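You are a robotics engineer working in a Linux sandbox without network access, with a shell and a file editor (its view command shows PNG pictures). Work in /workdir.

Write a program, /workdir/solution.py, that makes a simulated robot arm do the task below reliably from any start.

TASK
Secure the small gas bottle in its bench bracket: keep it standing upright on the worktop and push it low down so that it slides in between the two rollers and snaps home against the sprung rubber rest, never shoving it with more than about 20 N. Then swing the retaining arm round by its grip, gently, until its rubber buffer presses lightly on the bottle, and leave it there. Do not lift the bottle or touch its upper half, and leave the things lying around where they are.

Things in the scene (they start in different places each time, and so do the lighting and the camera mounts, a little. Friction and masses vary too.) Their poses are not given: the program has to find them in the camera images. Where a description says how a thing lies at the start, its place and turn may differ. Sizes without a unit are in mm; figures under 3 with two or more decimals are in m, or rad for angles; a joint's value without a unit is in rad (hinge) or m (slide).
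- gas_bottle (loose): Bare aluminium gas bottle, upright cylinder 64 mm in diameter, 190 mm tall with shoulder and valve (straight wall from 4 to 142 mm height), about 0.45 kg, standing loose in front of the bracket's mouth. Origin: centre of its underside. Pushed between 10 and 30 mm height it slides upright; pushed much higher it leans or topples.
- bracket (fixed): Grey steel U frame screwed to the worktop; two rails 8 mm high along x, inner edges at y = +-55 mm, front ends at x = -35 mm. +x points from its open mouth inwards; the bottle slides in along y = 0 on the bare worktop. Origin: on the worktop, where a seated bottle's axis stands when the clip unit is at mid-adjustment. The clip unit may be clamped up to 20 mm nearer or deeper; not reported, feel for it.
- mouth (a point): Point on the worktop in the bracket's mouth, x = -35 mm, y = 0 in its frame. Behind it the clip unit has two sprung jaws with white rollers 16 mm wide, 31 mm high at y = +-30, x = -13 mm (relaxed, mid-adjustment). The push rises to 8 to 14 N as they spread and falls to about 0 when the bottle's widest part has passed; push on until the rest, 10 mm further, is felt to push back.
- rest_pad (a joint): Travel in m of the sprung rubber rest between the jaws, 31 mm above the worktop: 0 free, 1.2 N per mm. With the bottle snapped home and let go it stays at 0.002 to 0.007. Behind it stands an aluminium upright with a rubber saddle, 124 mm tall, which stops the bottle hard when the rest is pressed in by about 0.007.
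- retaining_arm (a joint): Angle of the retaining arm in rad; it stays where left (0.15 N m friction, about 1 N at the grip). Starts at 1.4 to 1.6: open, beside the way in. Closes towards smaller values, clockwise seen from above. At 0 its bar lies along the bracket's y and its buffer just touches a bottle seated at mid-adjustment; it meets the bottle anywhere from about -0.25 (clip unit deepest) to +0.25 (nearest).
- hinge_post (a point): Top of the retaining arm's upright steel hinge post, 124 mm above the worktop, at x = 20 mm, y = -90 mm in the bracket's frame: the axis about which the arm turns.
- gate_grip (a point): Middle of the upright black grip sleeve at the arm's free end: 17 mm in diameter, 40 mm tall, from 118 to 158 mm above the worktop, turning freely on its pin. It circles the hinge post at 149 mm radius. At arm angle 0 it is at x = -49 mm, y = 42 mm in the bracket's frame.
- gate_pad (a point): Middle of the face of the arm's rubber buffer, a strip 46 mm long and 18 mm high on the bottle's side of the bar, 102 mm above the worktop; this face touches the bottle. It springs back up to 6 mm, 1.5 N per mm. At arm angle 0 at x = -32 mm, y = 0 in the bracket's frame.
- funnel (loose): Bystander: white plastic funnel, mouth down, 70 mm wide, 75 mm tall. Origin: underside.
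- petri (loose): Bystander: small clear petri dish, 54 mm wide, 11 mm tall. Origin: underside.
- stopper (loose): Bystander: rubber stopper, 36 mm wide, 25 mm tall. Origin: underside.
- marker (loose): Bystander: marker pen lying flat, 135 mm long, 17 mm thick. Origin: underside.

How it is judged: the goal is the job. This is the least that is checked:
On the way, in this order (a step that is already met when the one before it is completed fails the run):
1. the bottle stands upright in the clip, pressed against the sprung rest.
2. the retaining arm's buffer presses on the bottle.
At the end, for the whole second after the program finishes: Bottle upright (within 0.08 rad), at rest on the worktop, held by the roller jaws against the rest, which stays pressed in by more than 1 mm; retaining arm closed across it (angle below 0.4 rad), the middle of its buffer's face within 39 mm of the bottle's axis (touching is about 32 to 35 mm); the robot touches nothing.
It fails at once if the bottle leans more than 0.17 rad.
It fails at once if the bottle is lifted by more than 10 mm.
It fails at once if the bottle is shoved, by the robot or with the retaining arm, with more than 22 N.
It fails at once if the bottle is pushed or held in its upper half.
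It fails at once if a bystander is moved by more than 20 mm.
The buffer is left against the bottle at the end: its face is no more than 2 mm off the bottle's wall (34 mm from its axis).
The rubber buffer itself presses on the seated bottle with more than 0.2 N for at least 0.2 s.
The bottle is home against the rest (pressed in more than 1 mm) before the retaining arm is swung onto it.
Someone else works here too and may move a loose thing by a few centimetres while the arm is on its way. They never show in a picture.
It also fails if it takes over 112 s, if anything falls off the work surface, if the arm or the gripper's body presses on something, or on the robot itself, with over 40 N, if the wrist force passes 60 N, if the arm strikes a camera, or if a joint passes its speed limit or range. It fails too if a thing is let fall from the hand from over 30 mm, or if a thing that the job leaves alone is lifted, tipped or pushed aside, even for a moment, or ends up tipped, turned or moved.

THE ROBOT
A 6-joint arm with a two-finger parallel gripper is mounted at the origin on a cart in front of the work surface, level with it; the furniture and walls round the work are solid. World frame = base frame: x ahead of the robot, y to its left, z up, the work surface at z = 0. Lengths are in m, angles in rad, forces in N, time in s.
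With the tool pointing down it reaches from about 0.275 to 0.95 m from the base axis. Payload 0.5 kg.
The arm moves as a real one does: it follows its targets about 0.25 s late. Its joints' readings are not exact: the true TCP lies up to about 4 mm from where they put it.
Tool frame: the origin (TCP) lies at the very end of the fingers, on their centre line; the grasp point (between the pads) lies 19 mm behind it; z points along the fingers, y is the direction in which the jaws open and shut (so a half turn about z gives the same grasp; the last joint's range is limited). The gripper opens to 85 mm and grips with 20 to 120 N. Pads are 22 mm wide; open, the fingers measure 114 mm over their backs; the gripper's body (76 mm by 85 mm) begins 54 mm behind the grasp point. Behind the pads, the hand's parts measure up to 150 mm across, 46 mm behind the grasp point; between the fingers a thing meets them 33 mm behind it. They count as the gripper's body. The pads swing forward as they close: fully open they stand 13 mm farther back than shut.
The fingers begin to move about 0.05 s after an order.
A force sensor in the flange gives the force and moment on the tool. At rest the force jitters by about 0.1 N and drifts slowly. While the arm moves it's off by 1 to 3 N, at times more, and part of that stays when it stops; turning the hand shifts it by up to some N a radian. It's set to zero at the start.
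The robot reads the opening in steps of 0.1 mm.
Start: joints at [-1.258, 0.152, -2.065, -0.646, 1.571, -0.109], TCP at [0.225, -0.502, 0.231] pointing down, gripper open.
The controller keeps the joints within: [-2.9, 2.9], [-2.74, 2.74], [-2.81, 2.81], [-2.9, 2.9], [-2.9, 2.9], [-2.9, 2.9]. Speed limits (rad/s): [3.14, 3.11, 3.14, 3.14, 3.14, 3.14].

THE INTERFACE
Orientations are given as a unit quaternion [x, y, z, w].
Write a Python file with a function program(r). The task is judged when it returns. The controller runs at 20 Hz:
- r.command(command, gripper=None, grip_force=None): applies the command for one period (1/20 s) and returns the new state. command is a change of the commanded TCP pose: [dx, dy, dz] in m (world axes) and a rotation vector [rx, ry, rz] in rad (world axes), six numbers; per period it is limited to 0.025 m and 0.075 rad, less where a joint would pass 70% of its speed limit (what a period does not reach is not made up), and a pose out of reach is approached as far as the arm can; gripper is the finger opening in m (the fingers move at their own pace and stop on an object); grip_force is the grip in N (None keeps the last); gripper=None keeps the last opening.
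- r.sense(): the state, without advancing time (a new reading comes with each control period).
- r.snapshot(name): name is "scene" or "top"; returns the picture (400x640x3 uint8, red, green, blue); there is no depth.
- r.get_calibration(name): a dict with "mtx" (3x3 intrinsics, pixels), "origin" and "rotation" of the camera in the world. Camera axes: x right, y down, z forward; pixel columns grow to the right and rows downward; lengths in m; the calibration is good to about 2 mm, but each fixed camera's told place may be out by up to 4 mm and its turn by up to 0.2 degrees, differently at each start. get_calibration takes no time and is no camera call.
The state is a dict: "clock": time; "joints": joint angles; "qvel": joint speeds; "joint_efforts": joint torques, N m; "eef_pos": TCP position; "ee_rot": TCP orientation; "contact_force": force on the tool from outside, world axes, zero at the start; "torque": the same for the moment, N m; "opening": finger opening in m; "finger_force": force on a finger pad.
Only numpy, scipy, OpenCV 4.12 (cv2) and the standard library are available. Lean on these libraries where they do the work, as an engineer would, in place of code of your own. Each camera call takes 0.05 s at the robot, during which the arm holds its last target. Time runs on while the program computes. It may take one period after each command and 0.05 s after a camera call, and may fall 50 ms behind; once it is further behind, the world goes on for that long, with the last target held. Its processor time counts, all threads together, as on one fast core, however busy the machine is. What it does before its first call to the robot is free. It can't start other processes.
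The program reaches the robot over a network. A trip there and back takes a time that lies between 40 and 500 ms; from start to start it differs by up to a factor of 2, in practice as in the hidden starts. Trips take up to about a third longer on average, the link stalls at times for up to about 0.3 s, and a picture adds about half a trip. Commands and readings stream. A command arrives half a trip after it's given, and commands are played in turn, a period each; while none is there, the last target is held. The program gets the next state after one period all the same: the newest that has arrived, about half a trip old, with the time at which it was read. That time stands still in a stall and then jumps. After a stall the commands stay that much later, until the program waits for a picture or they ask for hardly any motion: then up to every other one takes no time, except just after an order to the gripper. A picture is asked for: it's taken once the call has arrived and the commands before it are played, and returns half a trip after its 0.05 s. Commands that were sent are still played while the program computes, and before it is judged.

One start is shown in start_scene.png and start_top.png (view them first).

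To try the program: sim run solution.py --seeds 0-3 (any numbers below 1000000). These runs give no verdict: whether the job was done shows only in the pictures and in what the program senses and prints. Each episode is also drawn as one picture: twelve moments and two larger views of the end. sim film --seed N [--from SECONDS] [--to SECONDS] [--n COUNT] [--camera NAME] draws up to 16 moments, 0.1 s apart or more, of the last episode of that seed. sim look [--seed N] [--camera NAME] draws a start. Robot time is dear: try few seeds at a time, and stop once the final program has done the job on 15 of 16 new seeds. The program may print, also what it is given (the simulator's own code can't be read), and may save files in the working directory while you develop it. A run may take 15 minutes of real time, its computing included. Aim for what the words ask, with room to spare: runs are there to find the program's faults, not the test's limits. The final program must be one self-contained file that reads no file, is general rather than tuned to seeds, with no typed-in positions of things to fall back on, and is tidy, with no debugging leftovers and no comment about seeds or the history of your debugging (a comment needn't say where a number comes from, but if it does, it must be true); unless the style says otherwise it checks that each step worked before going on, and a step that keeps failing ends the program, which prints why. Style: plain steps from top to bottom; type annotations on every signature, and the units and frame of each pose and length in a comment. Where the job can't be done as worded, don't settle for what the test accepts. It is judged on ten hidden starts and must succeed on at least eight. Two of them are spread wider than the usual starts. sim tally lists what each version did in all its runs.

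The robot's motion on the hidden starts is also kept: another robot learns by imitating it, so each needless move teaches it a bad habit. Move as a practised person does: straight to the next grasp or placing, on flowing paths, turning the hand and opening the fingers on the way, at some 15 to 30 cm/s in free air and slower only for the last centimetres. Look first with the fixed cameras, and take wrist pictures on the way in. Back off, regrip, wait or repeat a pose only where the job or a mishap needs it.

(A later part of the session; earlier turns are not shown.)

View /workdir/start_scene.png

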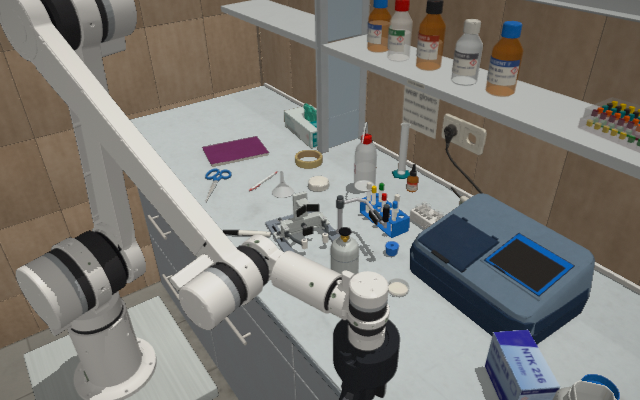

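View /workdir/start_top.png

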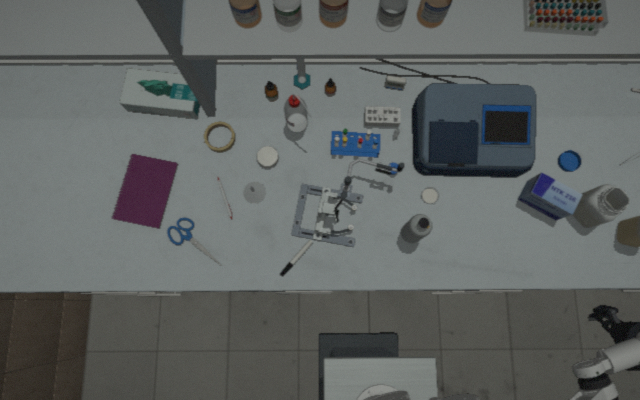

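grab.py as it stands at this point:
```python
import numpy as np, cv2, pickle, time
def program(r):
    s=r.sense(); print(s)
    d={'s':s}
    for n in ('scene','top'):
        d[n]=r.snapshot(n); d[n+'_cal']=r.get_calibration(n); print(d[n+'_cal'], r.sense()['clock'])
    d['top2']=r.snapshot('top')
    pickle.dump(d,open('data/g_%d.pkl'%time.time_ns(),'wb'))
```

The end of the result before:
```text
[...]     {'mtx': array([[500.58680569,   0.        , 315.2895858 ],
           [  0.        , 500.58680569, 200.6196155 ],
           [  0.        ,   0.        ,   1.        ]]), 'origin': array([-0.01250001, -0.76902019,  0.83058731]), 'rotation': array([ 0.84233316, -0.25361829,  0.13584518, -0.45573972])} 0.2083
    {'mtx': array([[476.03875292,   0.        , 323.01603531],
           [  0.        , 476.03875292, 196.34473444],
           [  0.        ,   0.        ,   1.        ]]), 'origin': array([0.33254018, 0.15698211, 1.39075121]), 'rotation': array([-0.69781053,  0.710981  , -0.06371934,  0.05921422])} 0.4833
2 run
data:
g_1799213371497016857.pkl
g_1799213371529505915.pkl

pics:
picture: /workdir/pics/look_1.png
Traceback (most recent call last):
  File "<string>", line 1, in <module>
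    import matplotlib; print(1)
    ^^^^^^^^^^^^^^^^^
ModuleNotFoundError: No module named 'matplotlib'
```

```bash
cd /workdir; cat > v.py <<'E'
import pickle,glob,cv2,numpy as np
from scipy.spatial.transform import Rotation as R
def proj(c,P):
    q=(np.atleast_2d(P)-c['origin'])@R.from_quat(c['rotation']).as_matrix()
    u=q@c['mtx'].T; return u[:,:2]/u[:,2:]
if __name__=='__main__':
  for i,f in enumerate(sorted(glob.glob('data/g_*'))):
    d=pickle.load(open(f,'rb'))
    out=[]
    for n in('top','scene'):
        u=proj(d[n+'_cal'],[0.52,0.05,0.05])[0].astype(int)
        im=d[n][u[1]-70:u[1]+70,u[0]-110:u[0]+110]
        out.append(cv2.resize(im,None,fx=5,fy=5,interpolation=cv2.INTER_CUBIC))
    cv2.imwrite(f'z{i}.png',np.vstack(out)[...,::-1])
    print(np.std(d['top'].astype(float)-d['top2']))
E
python3 v.py
```

View /workdir/z0.png

View /workdir/z1.png

View /workdir/pics/look_1.png

```text
2.335648471236407
2.359238254003477
```

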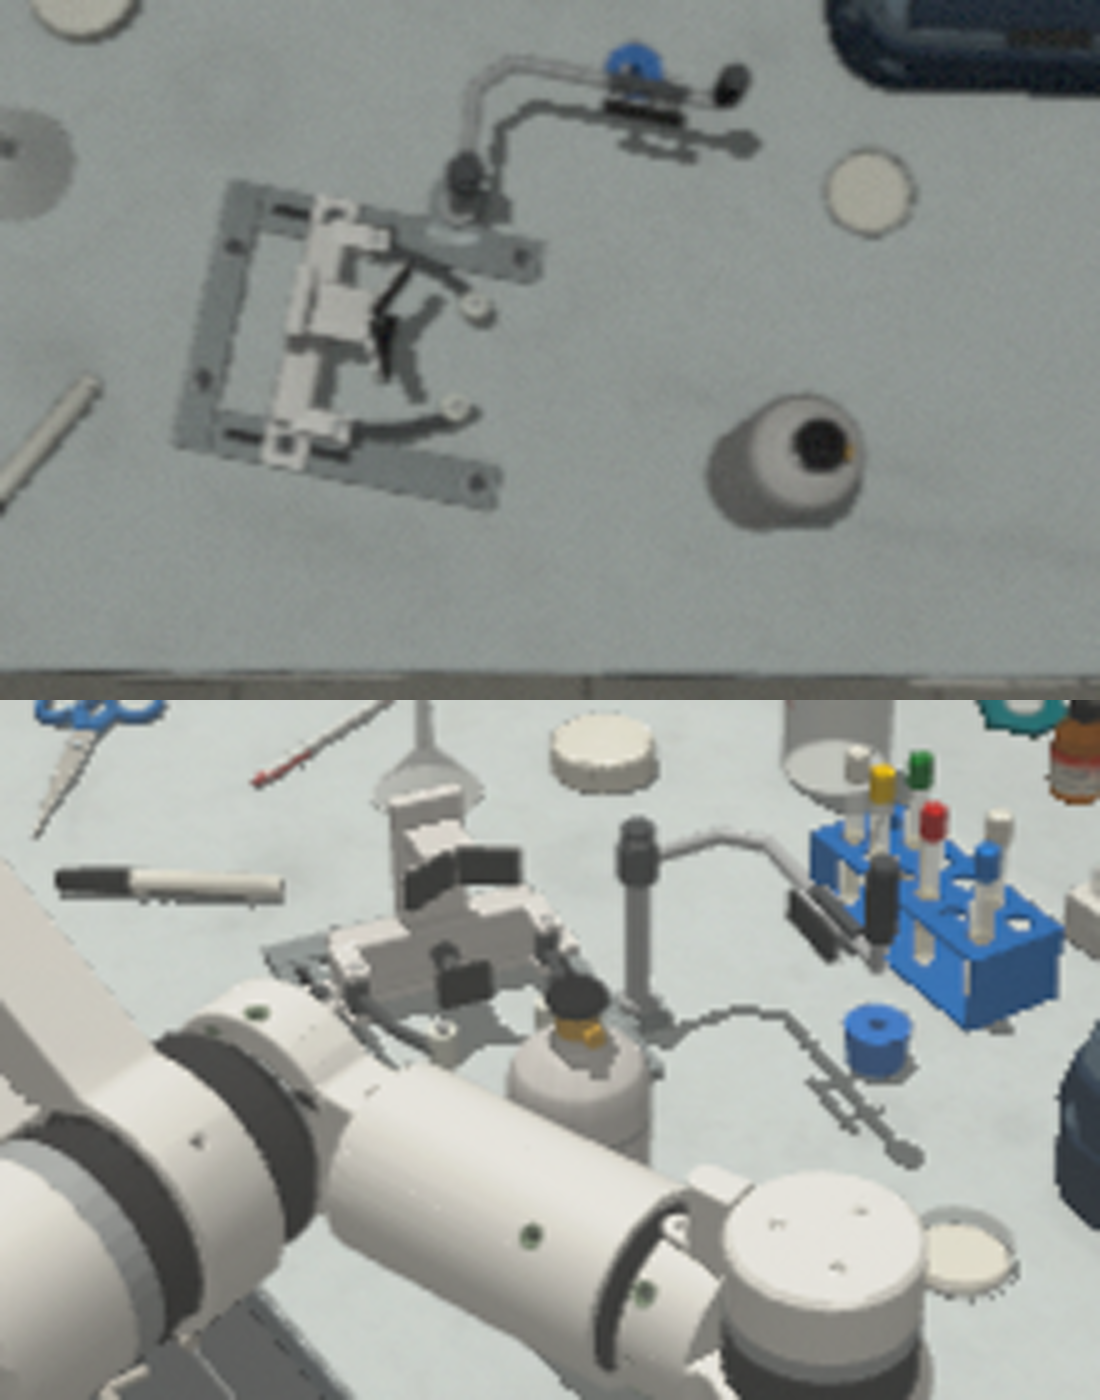

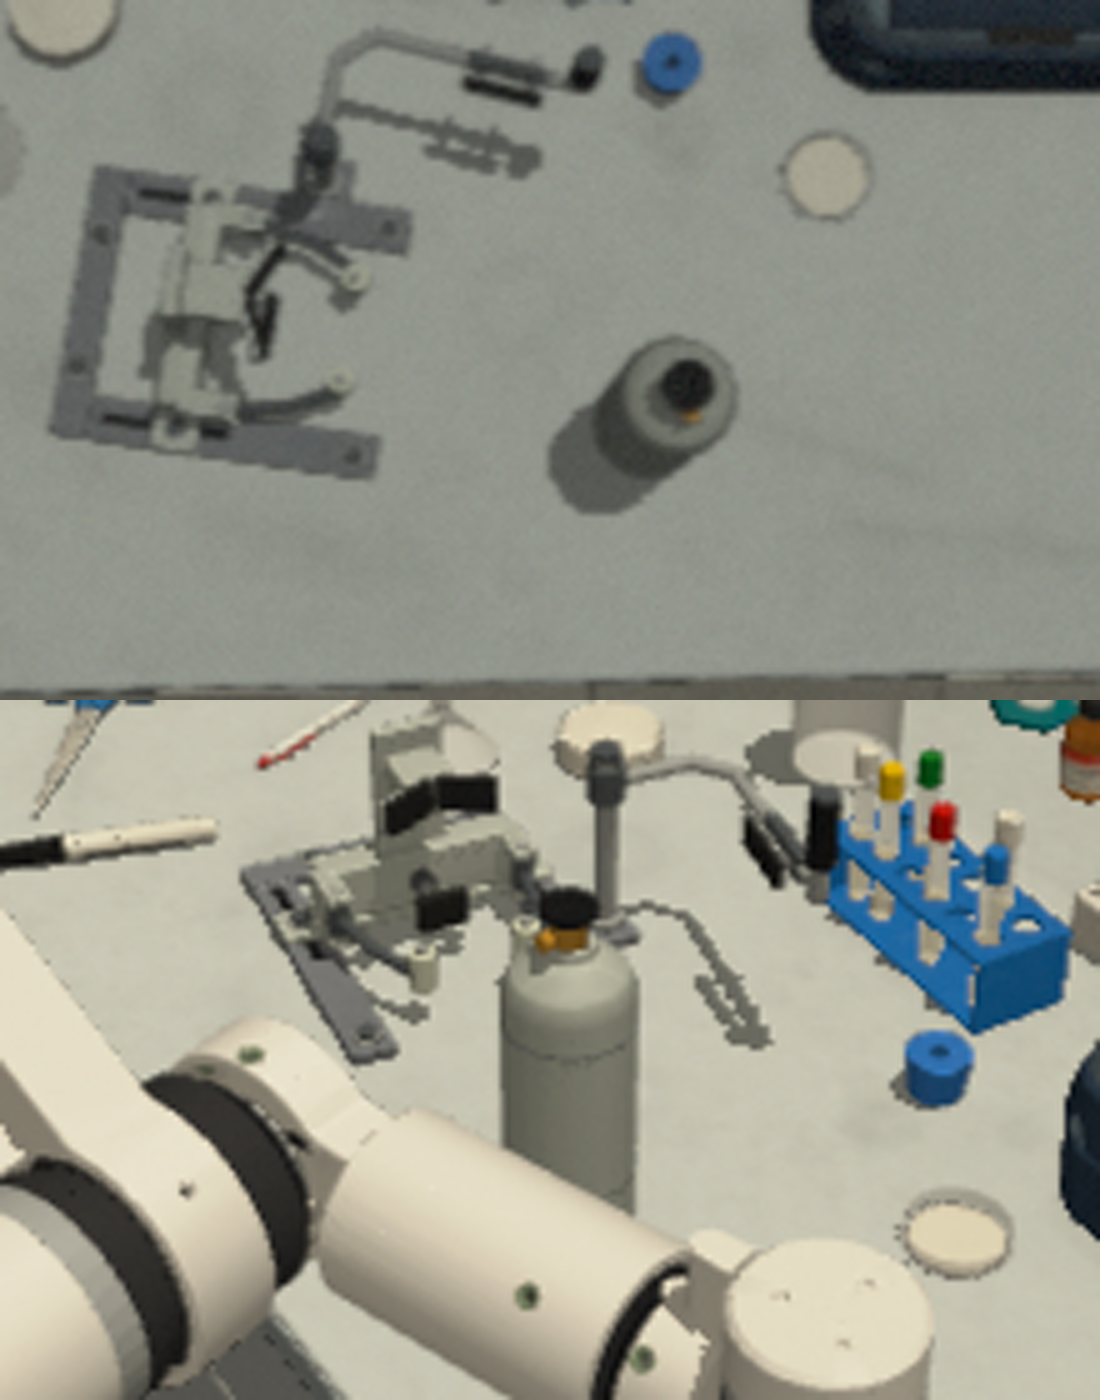

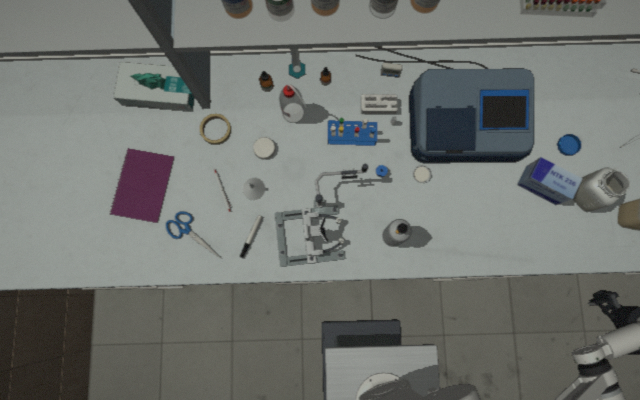

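```bash
cd /workdir; cat > grab.py <<'E'
import numpy as np, cv2, pickle, time
def program(r):
    d={'s':r.sense()}
    for n in ('scene','top'):
        d[n]=r.snapshot(n); d[n+'_cal']=r.get_calibration(n)
    f='data/g_%d.pkl'%time.time_ns()
    pickle.dump(d,open(f,'wb')); print(f, r.sense()['clock'])
E
sim run grab.py --seeds 2-19 | grep -v peaks | grep -v printed | paste - - 
cat > v2.py <<'E'
from v import *
def rect(im,c,z,x0=0.28,x1=0.76,y0=-0.25,y1=0.4,res=0.0013):
    X,Y=np.meshgrid(np.arange(x1,x0,-res),np.arange(y1,y0,-res),indexing='ij')
    u=proj(c,np.c_[X.ravel(),Y.ravel(),np.full(X.size,z)]).reshape(*X.shape,2).astype('f4')
    return cv2.remap(im,u,None,cv2.INTER_CUBIC)
if __name__=='__main__':
  o=[]
  for f in sorted(glob.glob('data/g_*')):
    d=pickle.load(open(f,'rb')); o.append(rect(d['top'],d['top_cal'],0))
  cv2.imwrite('m.png',np.vstack([np.hstack(o[i:i+4]) for i in range(0,20,4)])[...,::-1])
E
python3 v2.py
```

View /workdir/m.png

```text
seed 2: ran (1.87 s)	    data/g_1799213470648602007.pkl 0.4917
seed 3: ran (1.79 s)	    data/g_1799213471304740378.pkl 0.425
seed 4: ran (1.77 s)	    data/g_1799213471911621582.pkl 0.4083
seed 5: ran (1.84 s)	    data/g_1799213471975036078.pkl 0.4583
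seed 6: ran (1.77 s)	    data/g_1799213475042407186.pkl 0.4083
seed 7: ran (1.79 s)	    data/g_1799213476087980383.pkl 0.4333
seed 8: ran (1.86 s)	    data/g_1799213476458558401.pkl 0.4833
seed 9: ran (1.77 s)	    data/g_1799213476165435209.pkl 0.4083
seed 10: ran (1.98 s)	    data/g_1799213479075260065.pkl 0.5833
seed 11: ran (2.01 s)	    data/g_1799213480232568116.pkl 0.6167
seed 12: ran (1.78 s)	    data/g_1799213480448382003.pkl 0.425
seed 13: ran (1.75 s)	    data/g_1799213480505234490.pkl 0.3917
seed 14: ran (2.08 s)	    data/g_1799213482999828671.pkl 0.6667
seed 15: ran (1.77 s)	    data/g_1799213484377432749.pkl 0.4083
seed 16: ran (2.01 s)	    data/g_1799213484868208760.pkl 0.5917
seed 17: ran (1.83 s)	    data/g_1799213484672598902.pkl 0.4667
seed 18: ran (1.8 s)	    data/g_1799213486426359227.pkl 0.4333
seed 19: ran (1.86 s)	    data/g_1799213487700502151.pkl 0.4833
18 run
```

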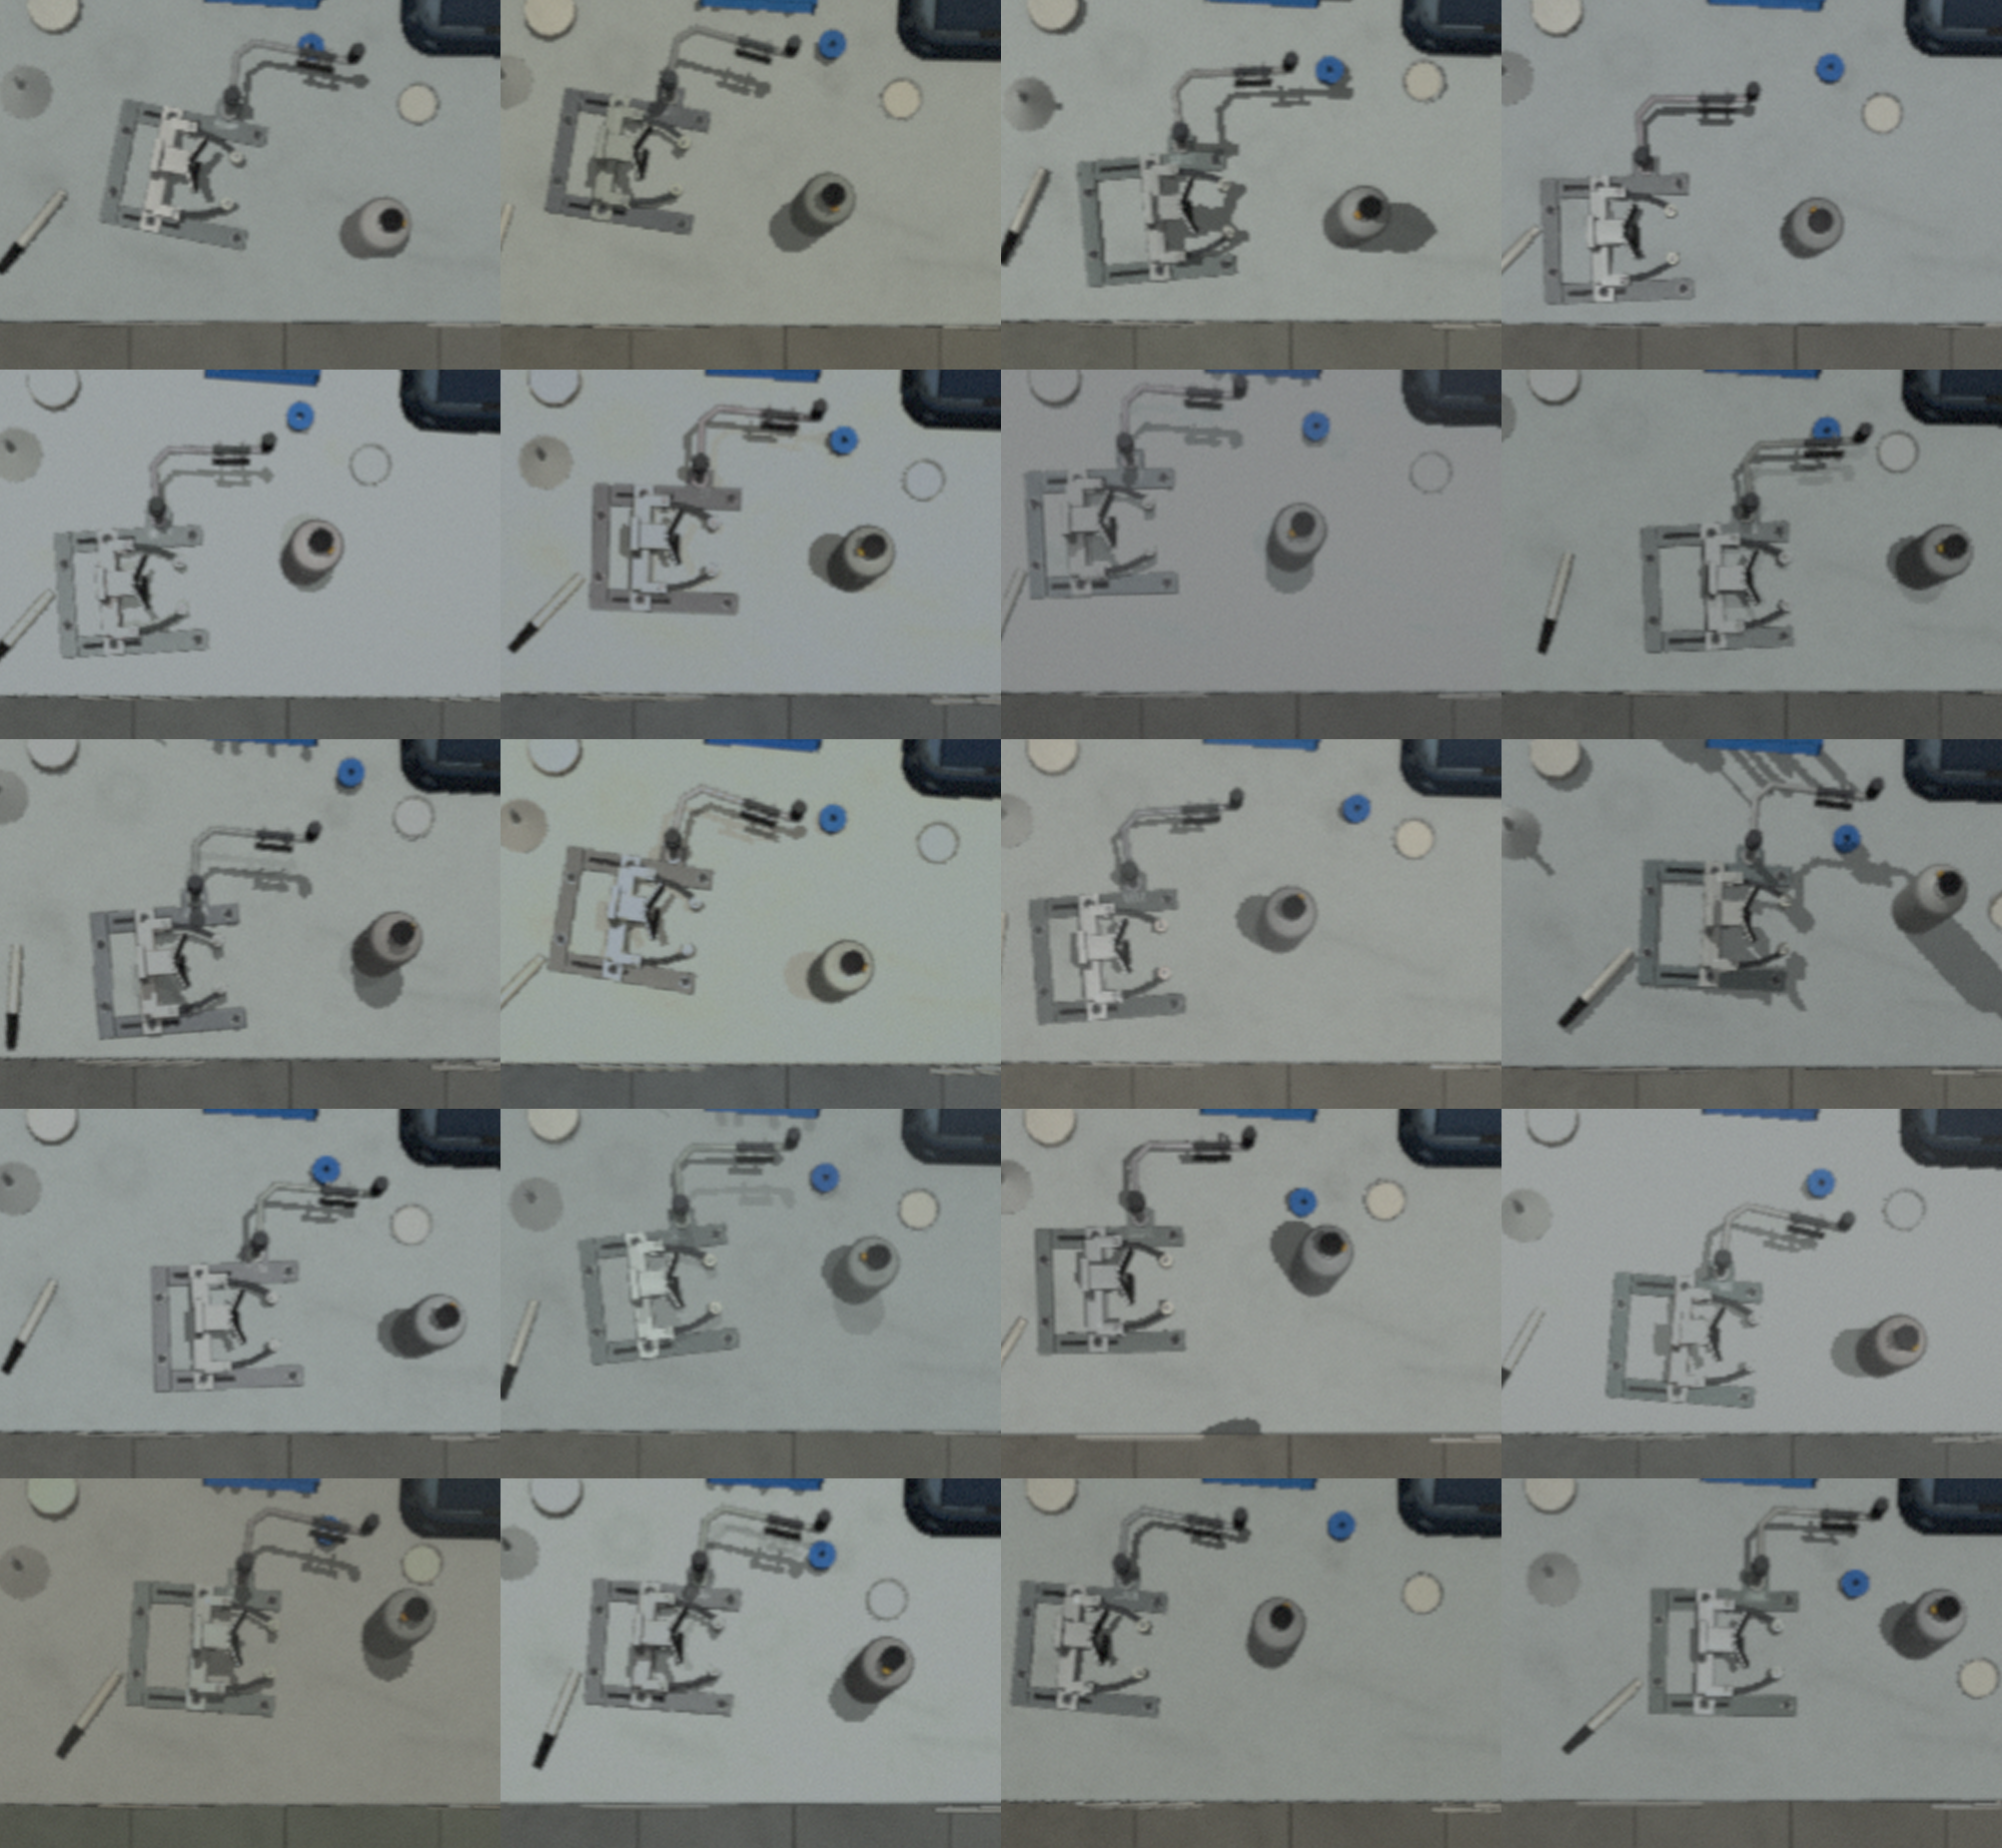

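```bash
cd /workdir; cat > v3.py <<'E'
from v import *
from scipy.optimize import minimize
from scipy.ndimage import map_coordinates
def gray(im): return np.log(im.astype('f4').mean(2)+5)
def W(p,P):
    c,s=np.cos(p[2]),np.sin(p[2]); P=np.atleast_2d(P)
    return np.c_[p[0]+c*P[:,0]-s*P[:,1],p[1]+s*P[:,0]+c*P[:,1],P[:,2]]
def samp(g,c,P):
    u=proj(c,P); return map_coordinates(g,u[:,::-1].T,order=1,mode='nearest')
O=.081;B=.155
E=[((-.03,O),(B,O),(0,1)),((-.03,-O),(-.005,-O),(0,-1)),((.06,-O),(B,-O),(0,-1)),((B,-O),(B,O),(1,0)),((-.035,.057),(-.035,O),(-1,0)),((-.035,-.057),(-.035,-O),(-1,0)),((-.033,.055),(0,.055),(0,-1)),((-.033,-.055),(-.01,-.055),(0,1)),((B-.024,-.05),(B-.024,.05),(-1,0))]
pts=[];nr=[]
for a,b,n in E:
    k=int(np.linalg.norm(np.subtract(a,b))/.003)+1
    pts+=list(np.linspace((*a,.008),(*b,.008),k)); nr+=[(*n,0)]*k
pts=np.array(pts);nr=np.array(nr)
def score(p,g,c,w):
    return np.tanh((samp(g,c,W(p,pts+w*nr))-samp(g,c,W(p,pts-w*nr)))/.3).mean()
def find(d):
    g=gray(d['top']);c=d['top_cal']
    best=max(((score((x,y,a),g,c,.006),x,y,a) for x in np.arange(.43,.6,.008) for y in np.arange(.04,.24,.008) for a in np.arange(1.3,1.85,.07)))
    p=np.array(best[1:])
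    for w in(.005,.003):
        r=minimize(lambda p:-score(p,g,c,w),p,method='Nelder-Mead',options=dict(initial_simplex=p+np.vstack([np.zeros(3),np.diag([.003,.003,.03])]),xatol=1e-4));p=r.x
    return p,-r.fun
if __name__=='__main__':
  acc={.008:[],.031:[],.12:[]};ps=[]
  for f in sorted(glob.glob('data/g_*')):
    d=pickle.load(open(f,'rb'));p,s=find(d);print(p.round(4),s);ps.append(p)
    for z in acc:
        X,Y=np.meshgrid(np.arange(-.15,.2,.00025),np.arange(.1,-.18,-.00025))
        u=proj(d['top_cal'],W(p,np.c_[X.ravel(),Y.ravel(),np.full(X.size,z)])).reshape(*X.shape,2).astype('f4')
        im=cv2.remap(d['top'],u,None,cv2.INTER_CUBIC).astype('f4');acc[z].append(im/np.median(im,axis=(0,1))*190)
  np.save('ps.npy',ps)
  for z in acc:
    im=np.clip(np.mean(acc[z],0),0,255).astype('u1').copy()
    for x in range(-140,200,20):
        for y in range(-160,100,20): cv2.circle(im,((x+150)*4,(100-y)*4),2,(255,0,0),-1)
        cv2.putText(im,str(x),((x+150)*4-15,20),0,.5,(255,0,0))
    for y in range(-160,100,20): cv2.putText(im,str(y),(0,(100-y)*4),0,.5,(255,0,0))
    cv2.imwrite(f'avg{int(z*1000)}.png',im[...,::-1])
E
python3 v3.py
```

View /workdir/avg8.png

View /workdir/avg120.png

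```text
[0.5191 0.1034 1.3758] 0.5763446092605591
[0.5385 0.1763 1.4089] 0.7549610733985901
[0.4807 0.1379 1.6667] 0.5780179500579834
[0.4496 0.1909 1.6054] 0.5300418734550476
[0.4737 0.1701 1.6323] 0.5141493082046509
[0.5231 0.1266 1.5381] 0.6923703551292419
[0.5478 0.2113 1.6218] 0.5209482312202454
[0.4786 0.0618 1.6183] 0.6036474108695984
[0.46   0.1224 1.6504] 0.6216193437576294
[0.5133 0.1727 1.404 ] 0.6555824875831604
[0.4808 0.2029 1.6476] 0.6491780281066895
[0.5124 0.0636 1.5277] 0.6475712060928345
[0.4773 0.0475 1.6059] 0.49423688650131226
[0.5237 0.1357 1.6931] 0.526568591594696
[0.5247 0.1989 1.6017] 0.714210569858551
[0.4537 0.1042 1.4951] 0.615479588508606
[0.5322 0.0768 1.4969] 0.531243622303009
[0.5336 0.1311 1.4949] 0.6658970713615417
[0.5313 0.2256 1.4898] 0.6735225319862366
[0.5305 0.0528 1.5499] 0.6394312381744385
```

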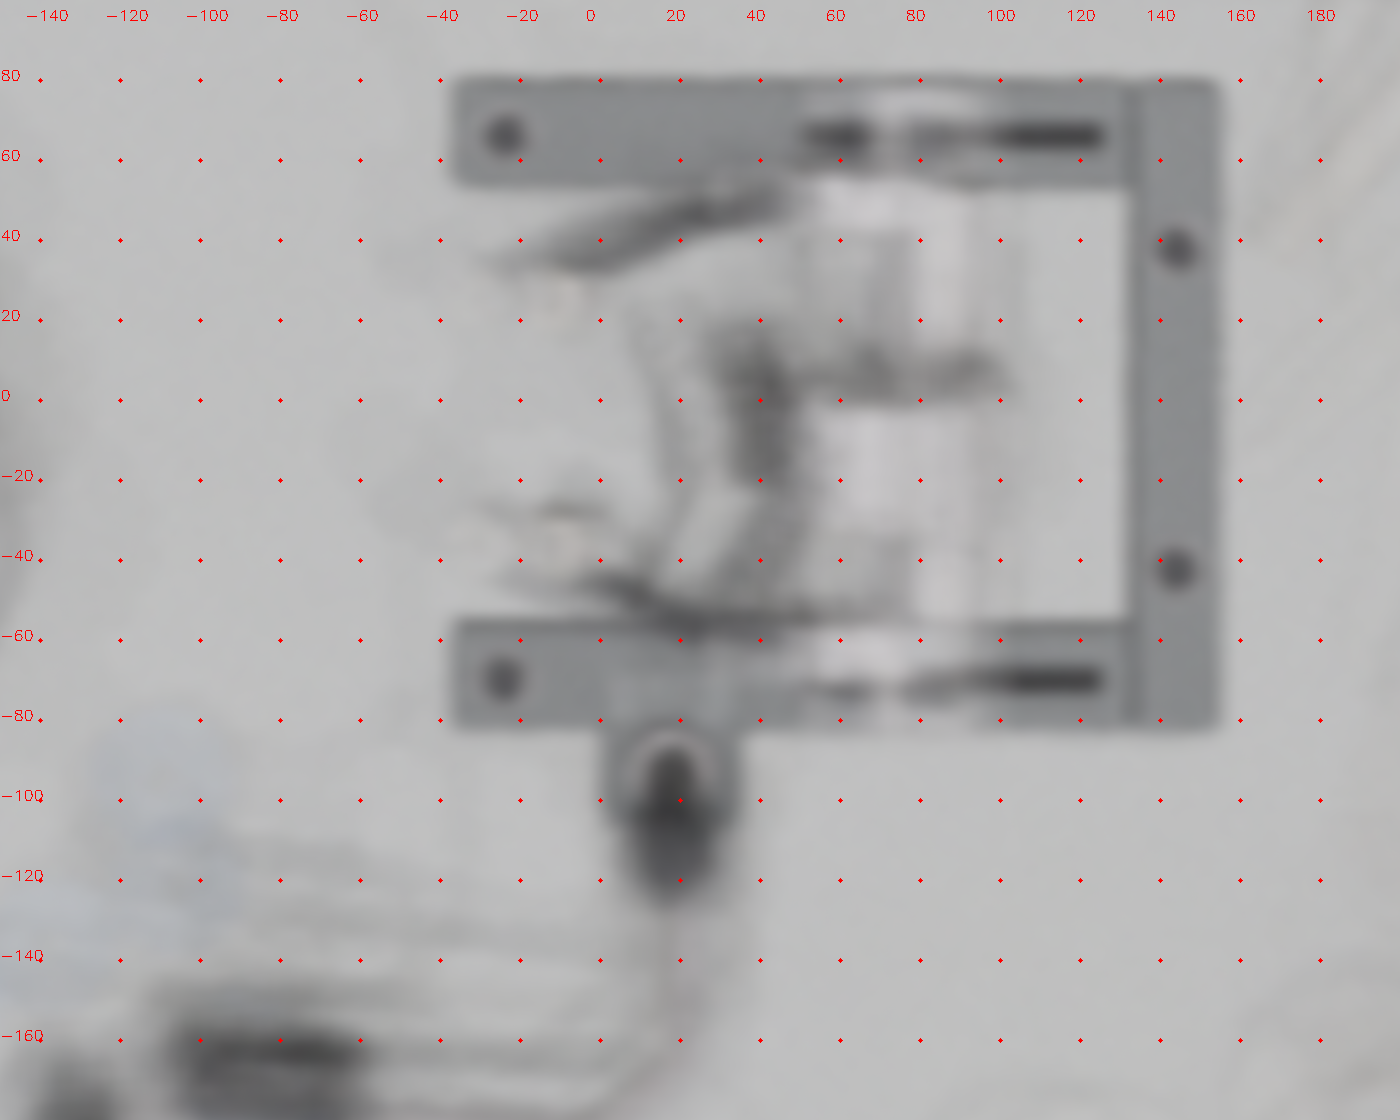

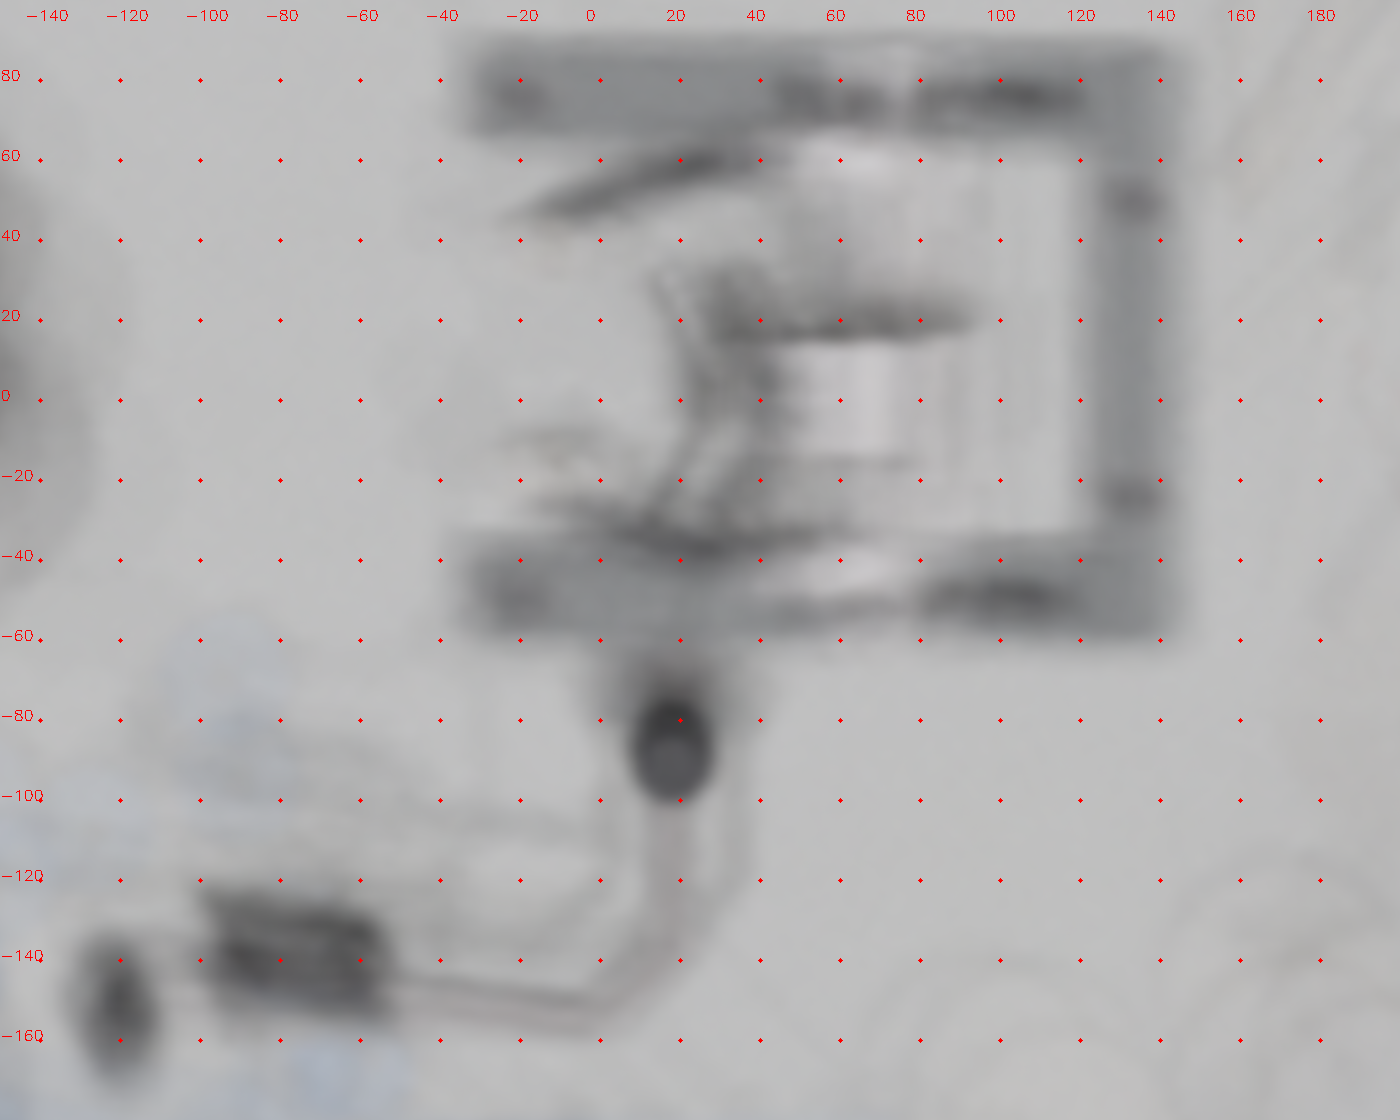

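```bash
cd /workdir; cat > p_vision.py <<'E'
"""Push the gas bottle into its bracket, then close the retaining arm onto it.

Lengths are in m, angles in rad, forces in N and times in s. Frames:
  world    the robot's base frame, worktop at z = 0;
  bracket  origin on the worktop, +x from the mouth inwards, z up;
  tool     origin at the TCP, z along the fingers, y along the jaws' travel.
"""
from dataclasses import dataclass
from typing import Any, Callable

import cv2
import numpy as np
from scipy.interpolate import CubicSpline
from scipy.ndimage import map_coordinates
from scipy.optimize import minimize
from scipy.spatial.transform import Rotation, Slerp

Array = np.ndarray
UP = np.array([0.0, 0.0, 1.0])

# The things (m, bracket frame; the retaining arm's parts at arm angle 0).
BOTTLE_RADIUS = 0.032
CAP_RADIUS, CAP_HEIGHT = 0.016, 0.186  # the bottle's black valve cap
HINGE = np.array([0.020, -0.090, 0.0])
GRIP = np.array([-0.049, 0.042, 0.0])
GRIP_RADIUS = 0.0085
BUFFER_FACE = np.array([-0.032, 0.0, 0.0])
CLIP_RANGE = 0.020  # the clip unit is clamped up to this much nearer or deeper


class StepFailed(Exception):
    """A step did not work; the message says why."""


# ---------------------------------------------------------------- geometry

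def turn(angle: float) -> Rotation:
    """Rotation by angle (rad) about the vertical."""
    return Rotation.from_rotvec(angle * UP)


@dataclass
class Frame:
    """An upright frame: origin (m, world) and yaw (rad, world)."""
    origin: Array
    yaw: float

    def world(self, points: Array) -> Array:
        """Points (m) from this frame into the world frame."""
        return turn(self.yaw).apply(points) + self.origin

    def local(self, points: Array) -> Array:
        """Points (m) from the world frame into this frame."""
        return turn(-self.yaw).apply(points - self.origin)


def swung(points: Array, angle: float) -> Array:
    """Where points of the retaining arm lie at an arm angle (m, bracket frame; rad)."""
    return turn(angle).apply(points - HINGE) + HINGE


# ------------------------------------------------------------------ vision
# A thing's outline is an array (n, 2, 3) of point pairs (m, the thing's frame):
# the first of each pair lies just outside a dark part, the second just inside.

def edge(start: tuple, end: tuple, height: float, reach: float = 0.003) -> Array:
    """Outline of a straight edge that is dark on its left (m)."""
    a, b = np.array([*start, height]), np.array([*end, height])
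    length = np.linalg.norm(b - a)
    left = np.cross(UP, b - a) / length
    points = np.linspace(a, b, int(length / 0.004) + 2)
    return np.stack([points - reach * left, points + reach * left], axis=1)


def disc(centre: tuple, outer: float, inner: float, count: int = 12) -> Array:
    """Outline of a dark, level disc, sampled at an outer and an inner radius (m)."""
    angles = np.linspace(0, 2 * np.pi, count, endpoint=False)
    spokes = np.column_stack([np.cos(angles), np.sin(angles), np.zeros(count)])
    return np.array(centre) + np.stack([outer * spokes, inner * spokes], axis=1)


RAIL_OUTLINE = np.concatenate([  # the +y half of the U frame, with screws and slot
    edge((0.157, 0.081), (0.110, 0.081), 0.006), edge((0.050, 0.081), (-0.033, 0.081), 0.006),
    edge((-0.035, 0.079), (-0.035, 0.057), 0.006), edge((-0.033, 0.055), (-0.010, 0.055), 0.006),
    edge((0.134, 0.050), (0.134, 0.002), 0.006), edge((0.157, 0.002), (0.157, 0.079), 0.006),
    edge((0.112, 0.065), (0.126, 0.065), 0.008), edge((0.126, 0.071), (0.112, 0.071), 0.008),
    disc((-0.022, 0.068, 0.009), 0.007, 0.002), disc((0.146, 0.040, 0.009), 0.007, 0.002)])
BRACKET_OUTLINE = np.concatenate([RAIL_OUTLINE, RAIL_OUTLINE * [1, -1, 1],
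                                  disc((*HINGE[:2], 0.114), 0.015, 0.007)])
ARM_OUTLINE = np.concatenate([disc((*GRIP[:2], 0.138), 0.014, 0.005, 24),
                              edge((-0.032, -0.020), (-0.032, 0.020), 0.102)])
CAP_OUTLINE = disc((0.0, 0.0, CAP_HEIGHT), CAP_RADIUS + 0.004, CAP_RADIUS - 0.004, 32)


class Picture:
    """A picture from the top camera, sampled at world points."""

    def __init__(self, image: Array, calibration: dict) -> None:
        self.shade = np.log(image.mean(axis=2, dtype=np.float32) + 5)
        self.origin = np.array(calibration["origin"])  # m, world
        self.to_pixels = calibration["mtx"] @ Rotation.from_quat(calibration["rotation"]).as_matrix().T

    def sample(self, points: Array) -> Array:
        """Log brightness at points (..., 3) (m, world)."""
        u, v, w = np.moveaxis((points - self.origin) @ self.to_pixels.T, -1, 0)
        return map_coordinates(self.shade, [v / w, u / w], order=1, mode="nearest")

    def contrast(self, outline: Array, scale: float) -> Array:
        """Per pair of an outline (m, world): 1 if darker inside by well over scale, -1 if lighter."""
        shade = self.sample(outline)
        return np.tanh((shade[..., 0] - shade[..., 1]) / scale)


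def refine(score: Callable[[Array], float], guess: Array, steps: list) -> tuple[Array, float]:
    """The nearby maximum of score, and its value; steps are the first trial steps."""
    simplex = guess + np.vstack([np.zeros(len(steps)), np.diag(steps)])
    best = minimize(lambda p: -score(p), guess, method="Nelder-Mead",
                    options={"initial_simplex": simplex, "xatol": 2e-4, "fatol": 1e-3})
    return best.x, -best.fun


def placed(outline: Array, frame: Frame) -> Array:
    """An outline (m, the given frame) in the world frame."""
    return frame.world(outline.reshape(-1, 3)).reshape(outline.shape)


def grid(xs: Array, ys: Array) -> Array:
    """Points (len(xs), len(ys), 3) on the worktop (m)."""
    return np.stack(np.meshgrid(xs, ys, [0.0], indexing="ij"), axis=-1)[:, :, 0]


def find_bracket(picture: Picture) -> Frame:
    """The bracket's frame, searched for over the worktop within the robot's reach."""
    cell, half = 0.004, 46  # map cell (m); half the template's side (cells)
    worktop = grid(np.arange(0.15, 0.95, cell), np.arange(-0.55, 0.55, cell))  # m, world
    shade = picture.sample(worktop + 0.006 * UP)
    shade = cv2.GaussianBlur(np.clip(shade - np.percentile(shade, 75), -0.4, 0.1), (0, 0), 0.8)
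    low = BRACKET_OUTLINE[BRACKET_OUTLINE[:, 0, 2] < 0.01]
    candidates = []
    for yaw in np.radians(np.arange(0, 360, 4)):
        cells = np.rint(placed(low, Frame(np.zeros(3), yaw)) / cell).astype(int) + half
        template = np.zeros((2 * half + 1, 2 * half + 1), np.float32)
        np.add.at(template, (cells[..., 0], cells[..., 1]), np.array([[1.0, -1.0]]))
        _, value, _, (col, row) = cv2.minMaxLoc(cv2.matchTemplate(shade, template, cv2.TM_CCORR))
        candidates.append((value, *worktop[row + half, col + half, :2], yaw))

    def score(pose: Array) -> float:
        return picture.contrast(placed(BRACKET_OUTLINE, Frame(pose * [1, 1, 0], pose[2])), 0.3).mean()

    fits = [refine(score, np.array(c[1:]), [0.003, 0.003, 0.03]) for c in sorted(candidates)[-4:]]
    pose, quality = max(fits, key=lambda fit: fit[1])
    DBG('bracket', pose, quality, [round(f[1],2) for f in fits])
    if quality < 0.35:
        raise StepFailed("the bracket is not to be seen")
    return Frame(pose * [1, 1, 0], pose[2])


def find_arm_angle(picture: Picture, bracket: Frame) -> float:
    """The retaining arm's angle (rad)."""
    angles = np.arange(-0.4, 1.9, 0.005)
    pairs = ARM_OUTLINE - HINGE
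    hinge = bracket.world(HINGE)
    outlines = np.array([placed(pairs, Frame(hinge, bracket.yaw + a)) for a in angles])
    scores = picture.contrast(outlines, 1.0).mean(axis=1)
    DBG('arm', angles[scores.argmax()], scores.max(), scores[abs(angles-angles[scores.argmax()])>.15].max())
    if scores.max() < 0.3:
        raise StepFailed("the retaining arm is not to be seen")
    return float(angles[scores.argmax()])


def find_bottle(picture: Picture, bracket: Frame) -> Array:
    """The bottle's axis on the worktop (m, world), from its cap, in or before the bracket."""
    spots = bracket.world(grid(np.arange(-0.33, 0.04, 0.004), np.arange(-0.13, 0.13, 0.004)).reshape(-1, 3))
    contrast = picture.contrast(spots[:, None, None] + CAP_OUTLINE[::2], 0.8)
    sc=(contrast.mean(axis=1) - contrast.std(axis=1))
    guess = spots[sc.argmax()]
    xy, quality = refine(lambda p: picture.contrast(CAP_OUTLINE + [*p, 0.0], 1.0).mean(),
                         guess[:2], [0.002, 0.002])
    DBG('bottle', bracket.local(np.array([*xy,0])), quality, sc.max(), sc[np.linalg.norm(spots-guess,axis=1)>.02].max())
    if quality < 0.3:
        raise StepFailed("the bottle is not to be seen")
    return np.array([*xy, 0.0])
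E
cat > tv.py <<'E'
import pickle,glob,time,numpy as np
np.set_printoptions(precision=4,suppress=True,linewidth=200)
def DBG(*a): print(*[round(float(x),3) if isinstance(x,(float,np.floating)) else (np.round(x,4) if isinstance(x,list) else x) for x in a],end=' | ')
exec(open('p_vision.py').read())
acc=[];acc2=[]
for f in sorted(glob.glob('data/g_*')):
    d=pickle.load(open(f,'rb'));t=time.process_time()
    p=Picture(d['top'],d['top_cal']);b=find_bracket(p);t1=time.process_time();a=find_arm_angle(p,b);q=find_bottle(p,b);print(round(t1-t,2),round(time.process_time()-t1,2))
    g=grid(np.arange(-.05,.05,.00025),np.arange(-.05,.05,.00025))
    acc.append(np.exp(p.sample(g+q+[0,0,.186])))
    g=grid(np.arange(-.08,.02,.00025),np.arange(-.04,.06,.00025))
    acc2.append(np.hstack([np.exp(p.sample(b.world(swung(g.reshape(-1,3)+[0,0,z],a)))).reshape(400,400) for z in (.105,.138)]))
cv2.imwrite('a.png',np.hstack([np.mean(acc,0),np.mean(acc2,0)])*1.4)
m=np.mean(acc,0);print(m[200,120:280:4].round(),m[120:280:4,200].round())
E
python3 tv.py
```

View /workdir/a.png

```text
bracket [0.5202 0.1012 1.3731] 0.653 [0.65 0.37 0.65 0.65] | arm 1.565 0.703 0.392 | bottle [-0.1826  0.0303  0.    ] 0.706 0.722 0.232 | 0.11 0.03
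bracket [0.539  0.1745 1.4049] 0.761 [0.76 0.76 0.76 0.76] | arm 1.465 0.767 0.183 | bottle [-0.1882  0.0252  0.    ] 0.626 0.484 0.165 | 0.4 0.02
bracket [0.4815 0.1364 1.6612] 0.644 [0.29 0.64 0.64 0.64] | arm 1.525 0.764 0.286 | bottle [-0.1837  0.0311  0.    ] 0.65 0.552 0.232 | 0.4 0.02
bracket [0.451  0.1886 1.6069] 0.648 [0.26 0.65 0.65 0.65] | arm 1.545 0.746 0.042 | bottle [-0.1812  0.0029  0.    ] 0.571 0.588 0.251 | 0.41 0.02
bracket [0.4744 0.1679 1.6274] 0.611 [0.26 0.36 0.61 0.61] | arm 1.51 0.769 0.042 | bottle [-0.1637 -0.0259  0.    ] 0.712 0.641 0.238 | 0.39 0.04
bracket [0.5236 0.1245 1.534 ] 0.724 [0.4  0.72 0.72 0.72] | arm 1.49 0.725 0.151 | bottle [-0.178   0.0159  0.    ] 0.654 0.534 0.37 | 0.39 0.03
bracket [0.549  0.2083 1.6045] 0.589 [0.24 0.32 0.59 0.59] | arm 1.44 0.581 0.183 | bottle [-0.183   0.0282  0.    ] 0.5 0.443 0.226 | 0.41 0.02
bracket [0.4795 0.0594 1.6129] 0.678 [0.28 0.68 0.68 0.68] | arm 1.565 0.766 0.088 | bottle [-0.2014 -0.0155  0.    ] 0.677 0.55 0.354 | 0.39 0.04
bracket [0.4622 0.1204 1.6387] 0.693 [0.69 0.33 0.69 0.69] | arm 1.405 0.773 0.067 | bottle [-0.2079 -0.0053  0.    ] 0.629 0.551 0.205 | 0.4 0.02
bracket [0.514  0.1707 1.402 ] 0.72 [0.28 0.72 0.72 0.72] | arm 1.42 0.769 0.262 | bottle [-0.207   0.0319  0.    ] 0.695 0.537 0.352 | 0.4 0.02
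bracket [0.4816 0.2011 1.6447] 0.671 [0.67 0.3  0.67 0.67] | arm 1.555 0.608 0.102 | bottle [-0.1644 -0.0186  0.    ] 0.535 0.511 0.347 | 0.4 0.02
bracket [0.5139 0.0617 1.5239] 0.691 [0.69 0.34 0.69 0.69] | arm 1.495 0.773 0.078 | bottle [-0.1984 -0.0334  0.    ] 0.692 0.739 0.375 | 0.4 0.02
bracket [0.479  0.0452 1.61  ] 0.601 [0.4 0.6 0.6 0.6] | arm 1.435 0.73 0.066 | bottle [-0.1818  0.0194  0.    ] 0.661 0.614 0.189 | 0.4 0.02
bracket [0.5252 0.134  1.6848] 0.617 [0.34 0.62 0.62 0.62] | arm 1.46 0.605 0.063 | bottle [-0.1927  0.0115  0.    ] 0.537 0.478 0.256 | 0.4 0.02
bracket [0.5255 0.1968 1.5963] 0.753 [0.31 0.75 0.75 0.75] | arm 1.52 0.788 0.231 | bottle [-0.2018 -0.0169  0.    ] 0.641 0.621 0.435 | 0.41 0.02
bracket [0.4542 0.102  1.4936] 0.624 [0.29 0.29 0.62 0.62] | arm 1.42 0.579 0.142 | bottle [-0.1914 -0.0023  0.    ] 0.479 0.462 0.153 | 0.4 0.02
bracket [0.5334 0.0746 1.4943] 0.616 [0.25 0.26 0.62 0.62] | arm 1.42 0.575 0.246 | bottle [-0.1726 -0.0347  0.    ] 0.534 0.455 0.191 | 0.4 0.02
bracket [0.5344 0.129  1.4867] 0.711 [0.33 0.71 0.71 0.71] | arm 1.44 0.777 0.254 | bottle [-0.2072  0.0191  0.    ] 0.645 0.536 0.271 | 0.4 0.02
bracket [0.5319 0.224  1.4833] 0.721 [0.72 0.72 0.72 0.72] | arm 1.475 0.709 0.226 | bottle [-0.1726 -0.0266  0.    ] 0.647 0.521 0.35 | 0.41 0.02
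bracket [0.5316 0.0507 1.5503] 0.692 [0.28 0.69 0.69 0.69] | arm 1.505 0.704 0.03 | bottle [-0.1876 -0.027   0.    ] 0.672 0.584 0.322 | 0.41 0.02
[124. 123. 120. 113. 104.  92.  78.  66.  56.  50.  47.  46.  45.  45.  46.  46.  46.  46.  46.  46.  46.  46.  46.  47.  47.  47.  47.  47.  47.  47.  49.  54.  61.  72.  84.  95. 104. 111. 115.
 118.] [129. 127. 125. 121. 113. 101.  87.  73.  63.  55.  51.  49.  48.  48.  48.  48.  48.  48.  47.  47.  46.  46.  46.  46.  46.  46.  45.  44.  44.  44.  46.  49.  56.  67.  82.  98. 111. 120. 123.
 124.]
[ WARN:0@3.280] global loadsave.cpp:1063 imwrite_ Unsupported depth image for selected encoder is fallbacked to CV_8U.
```

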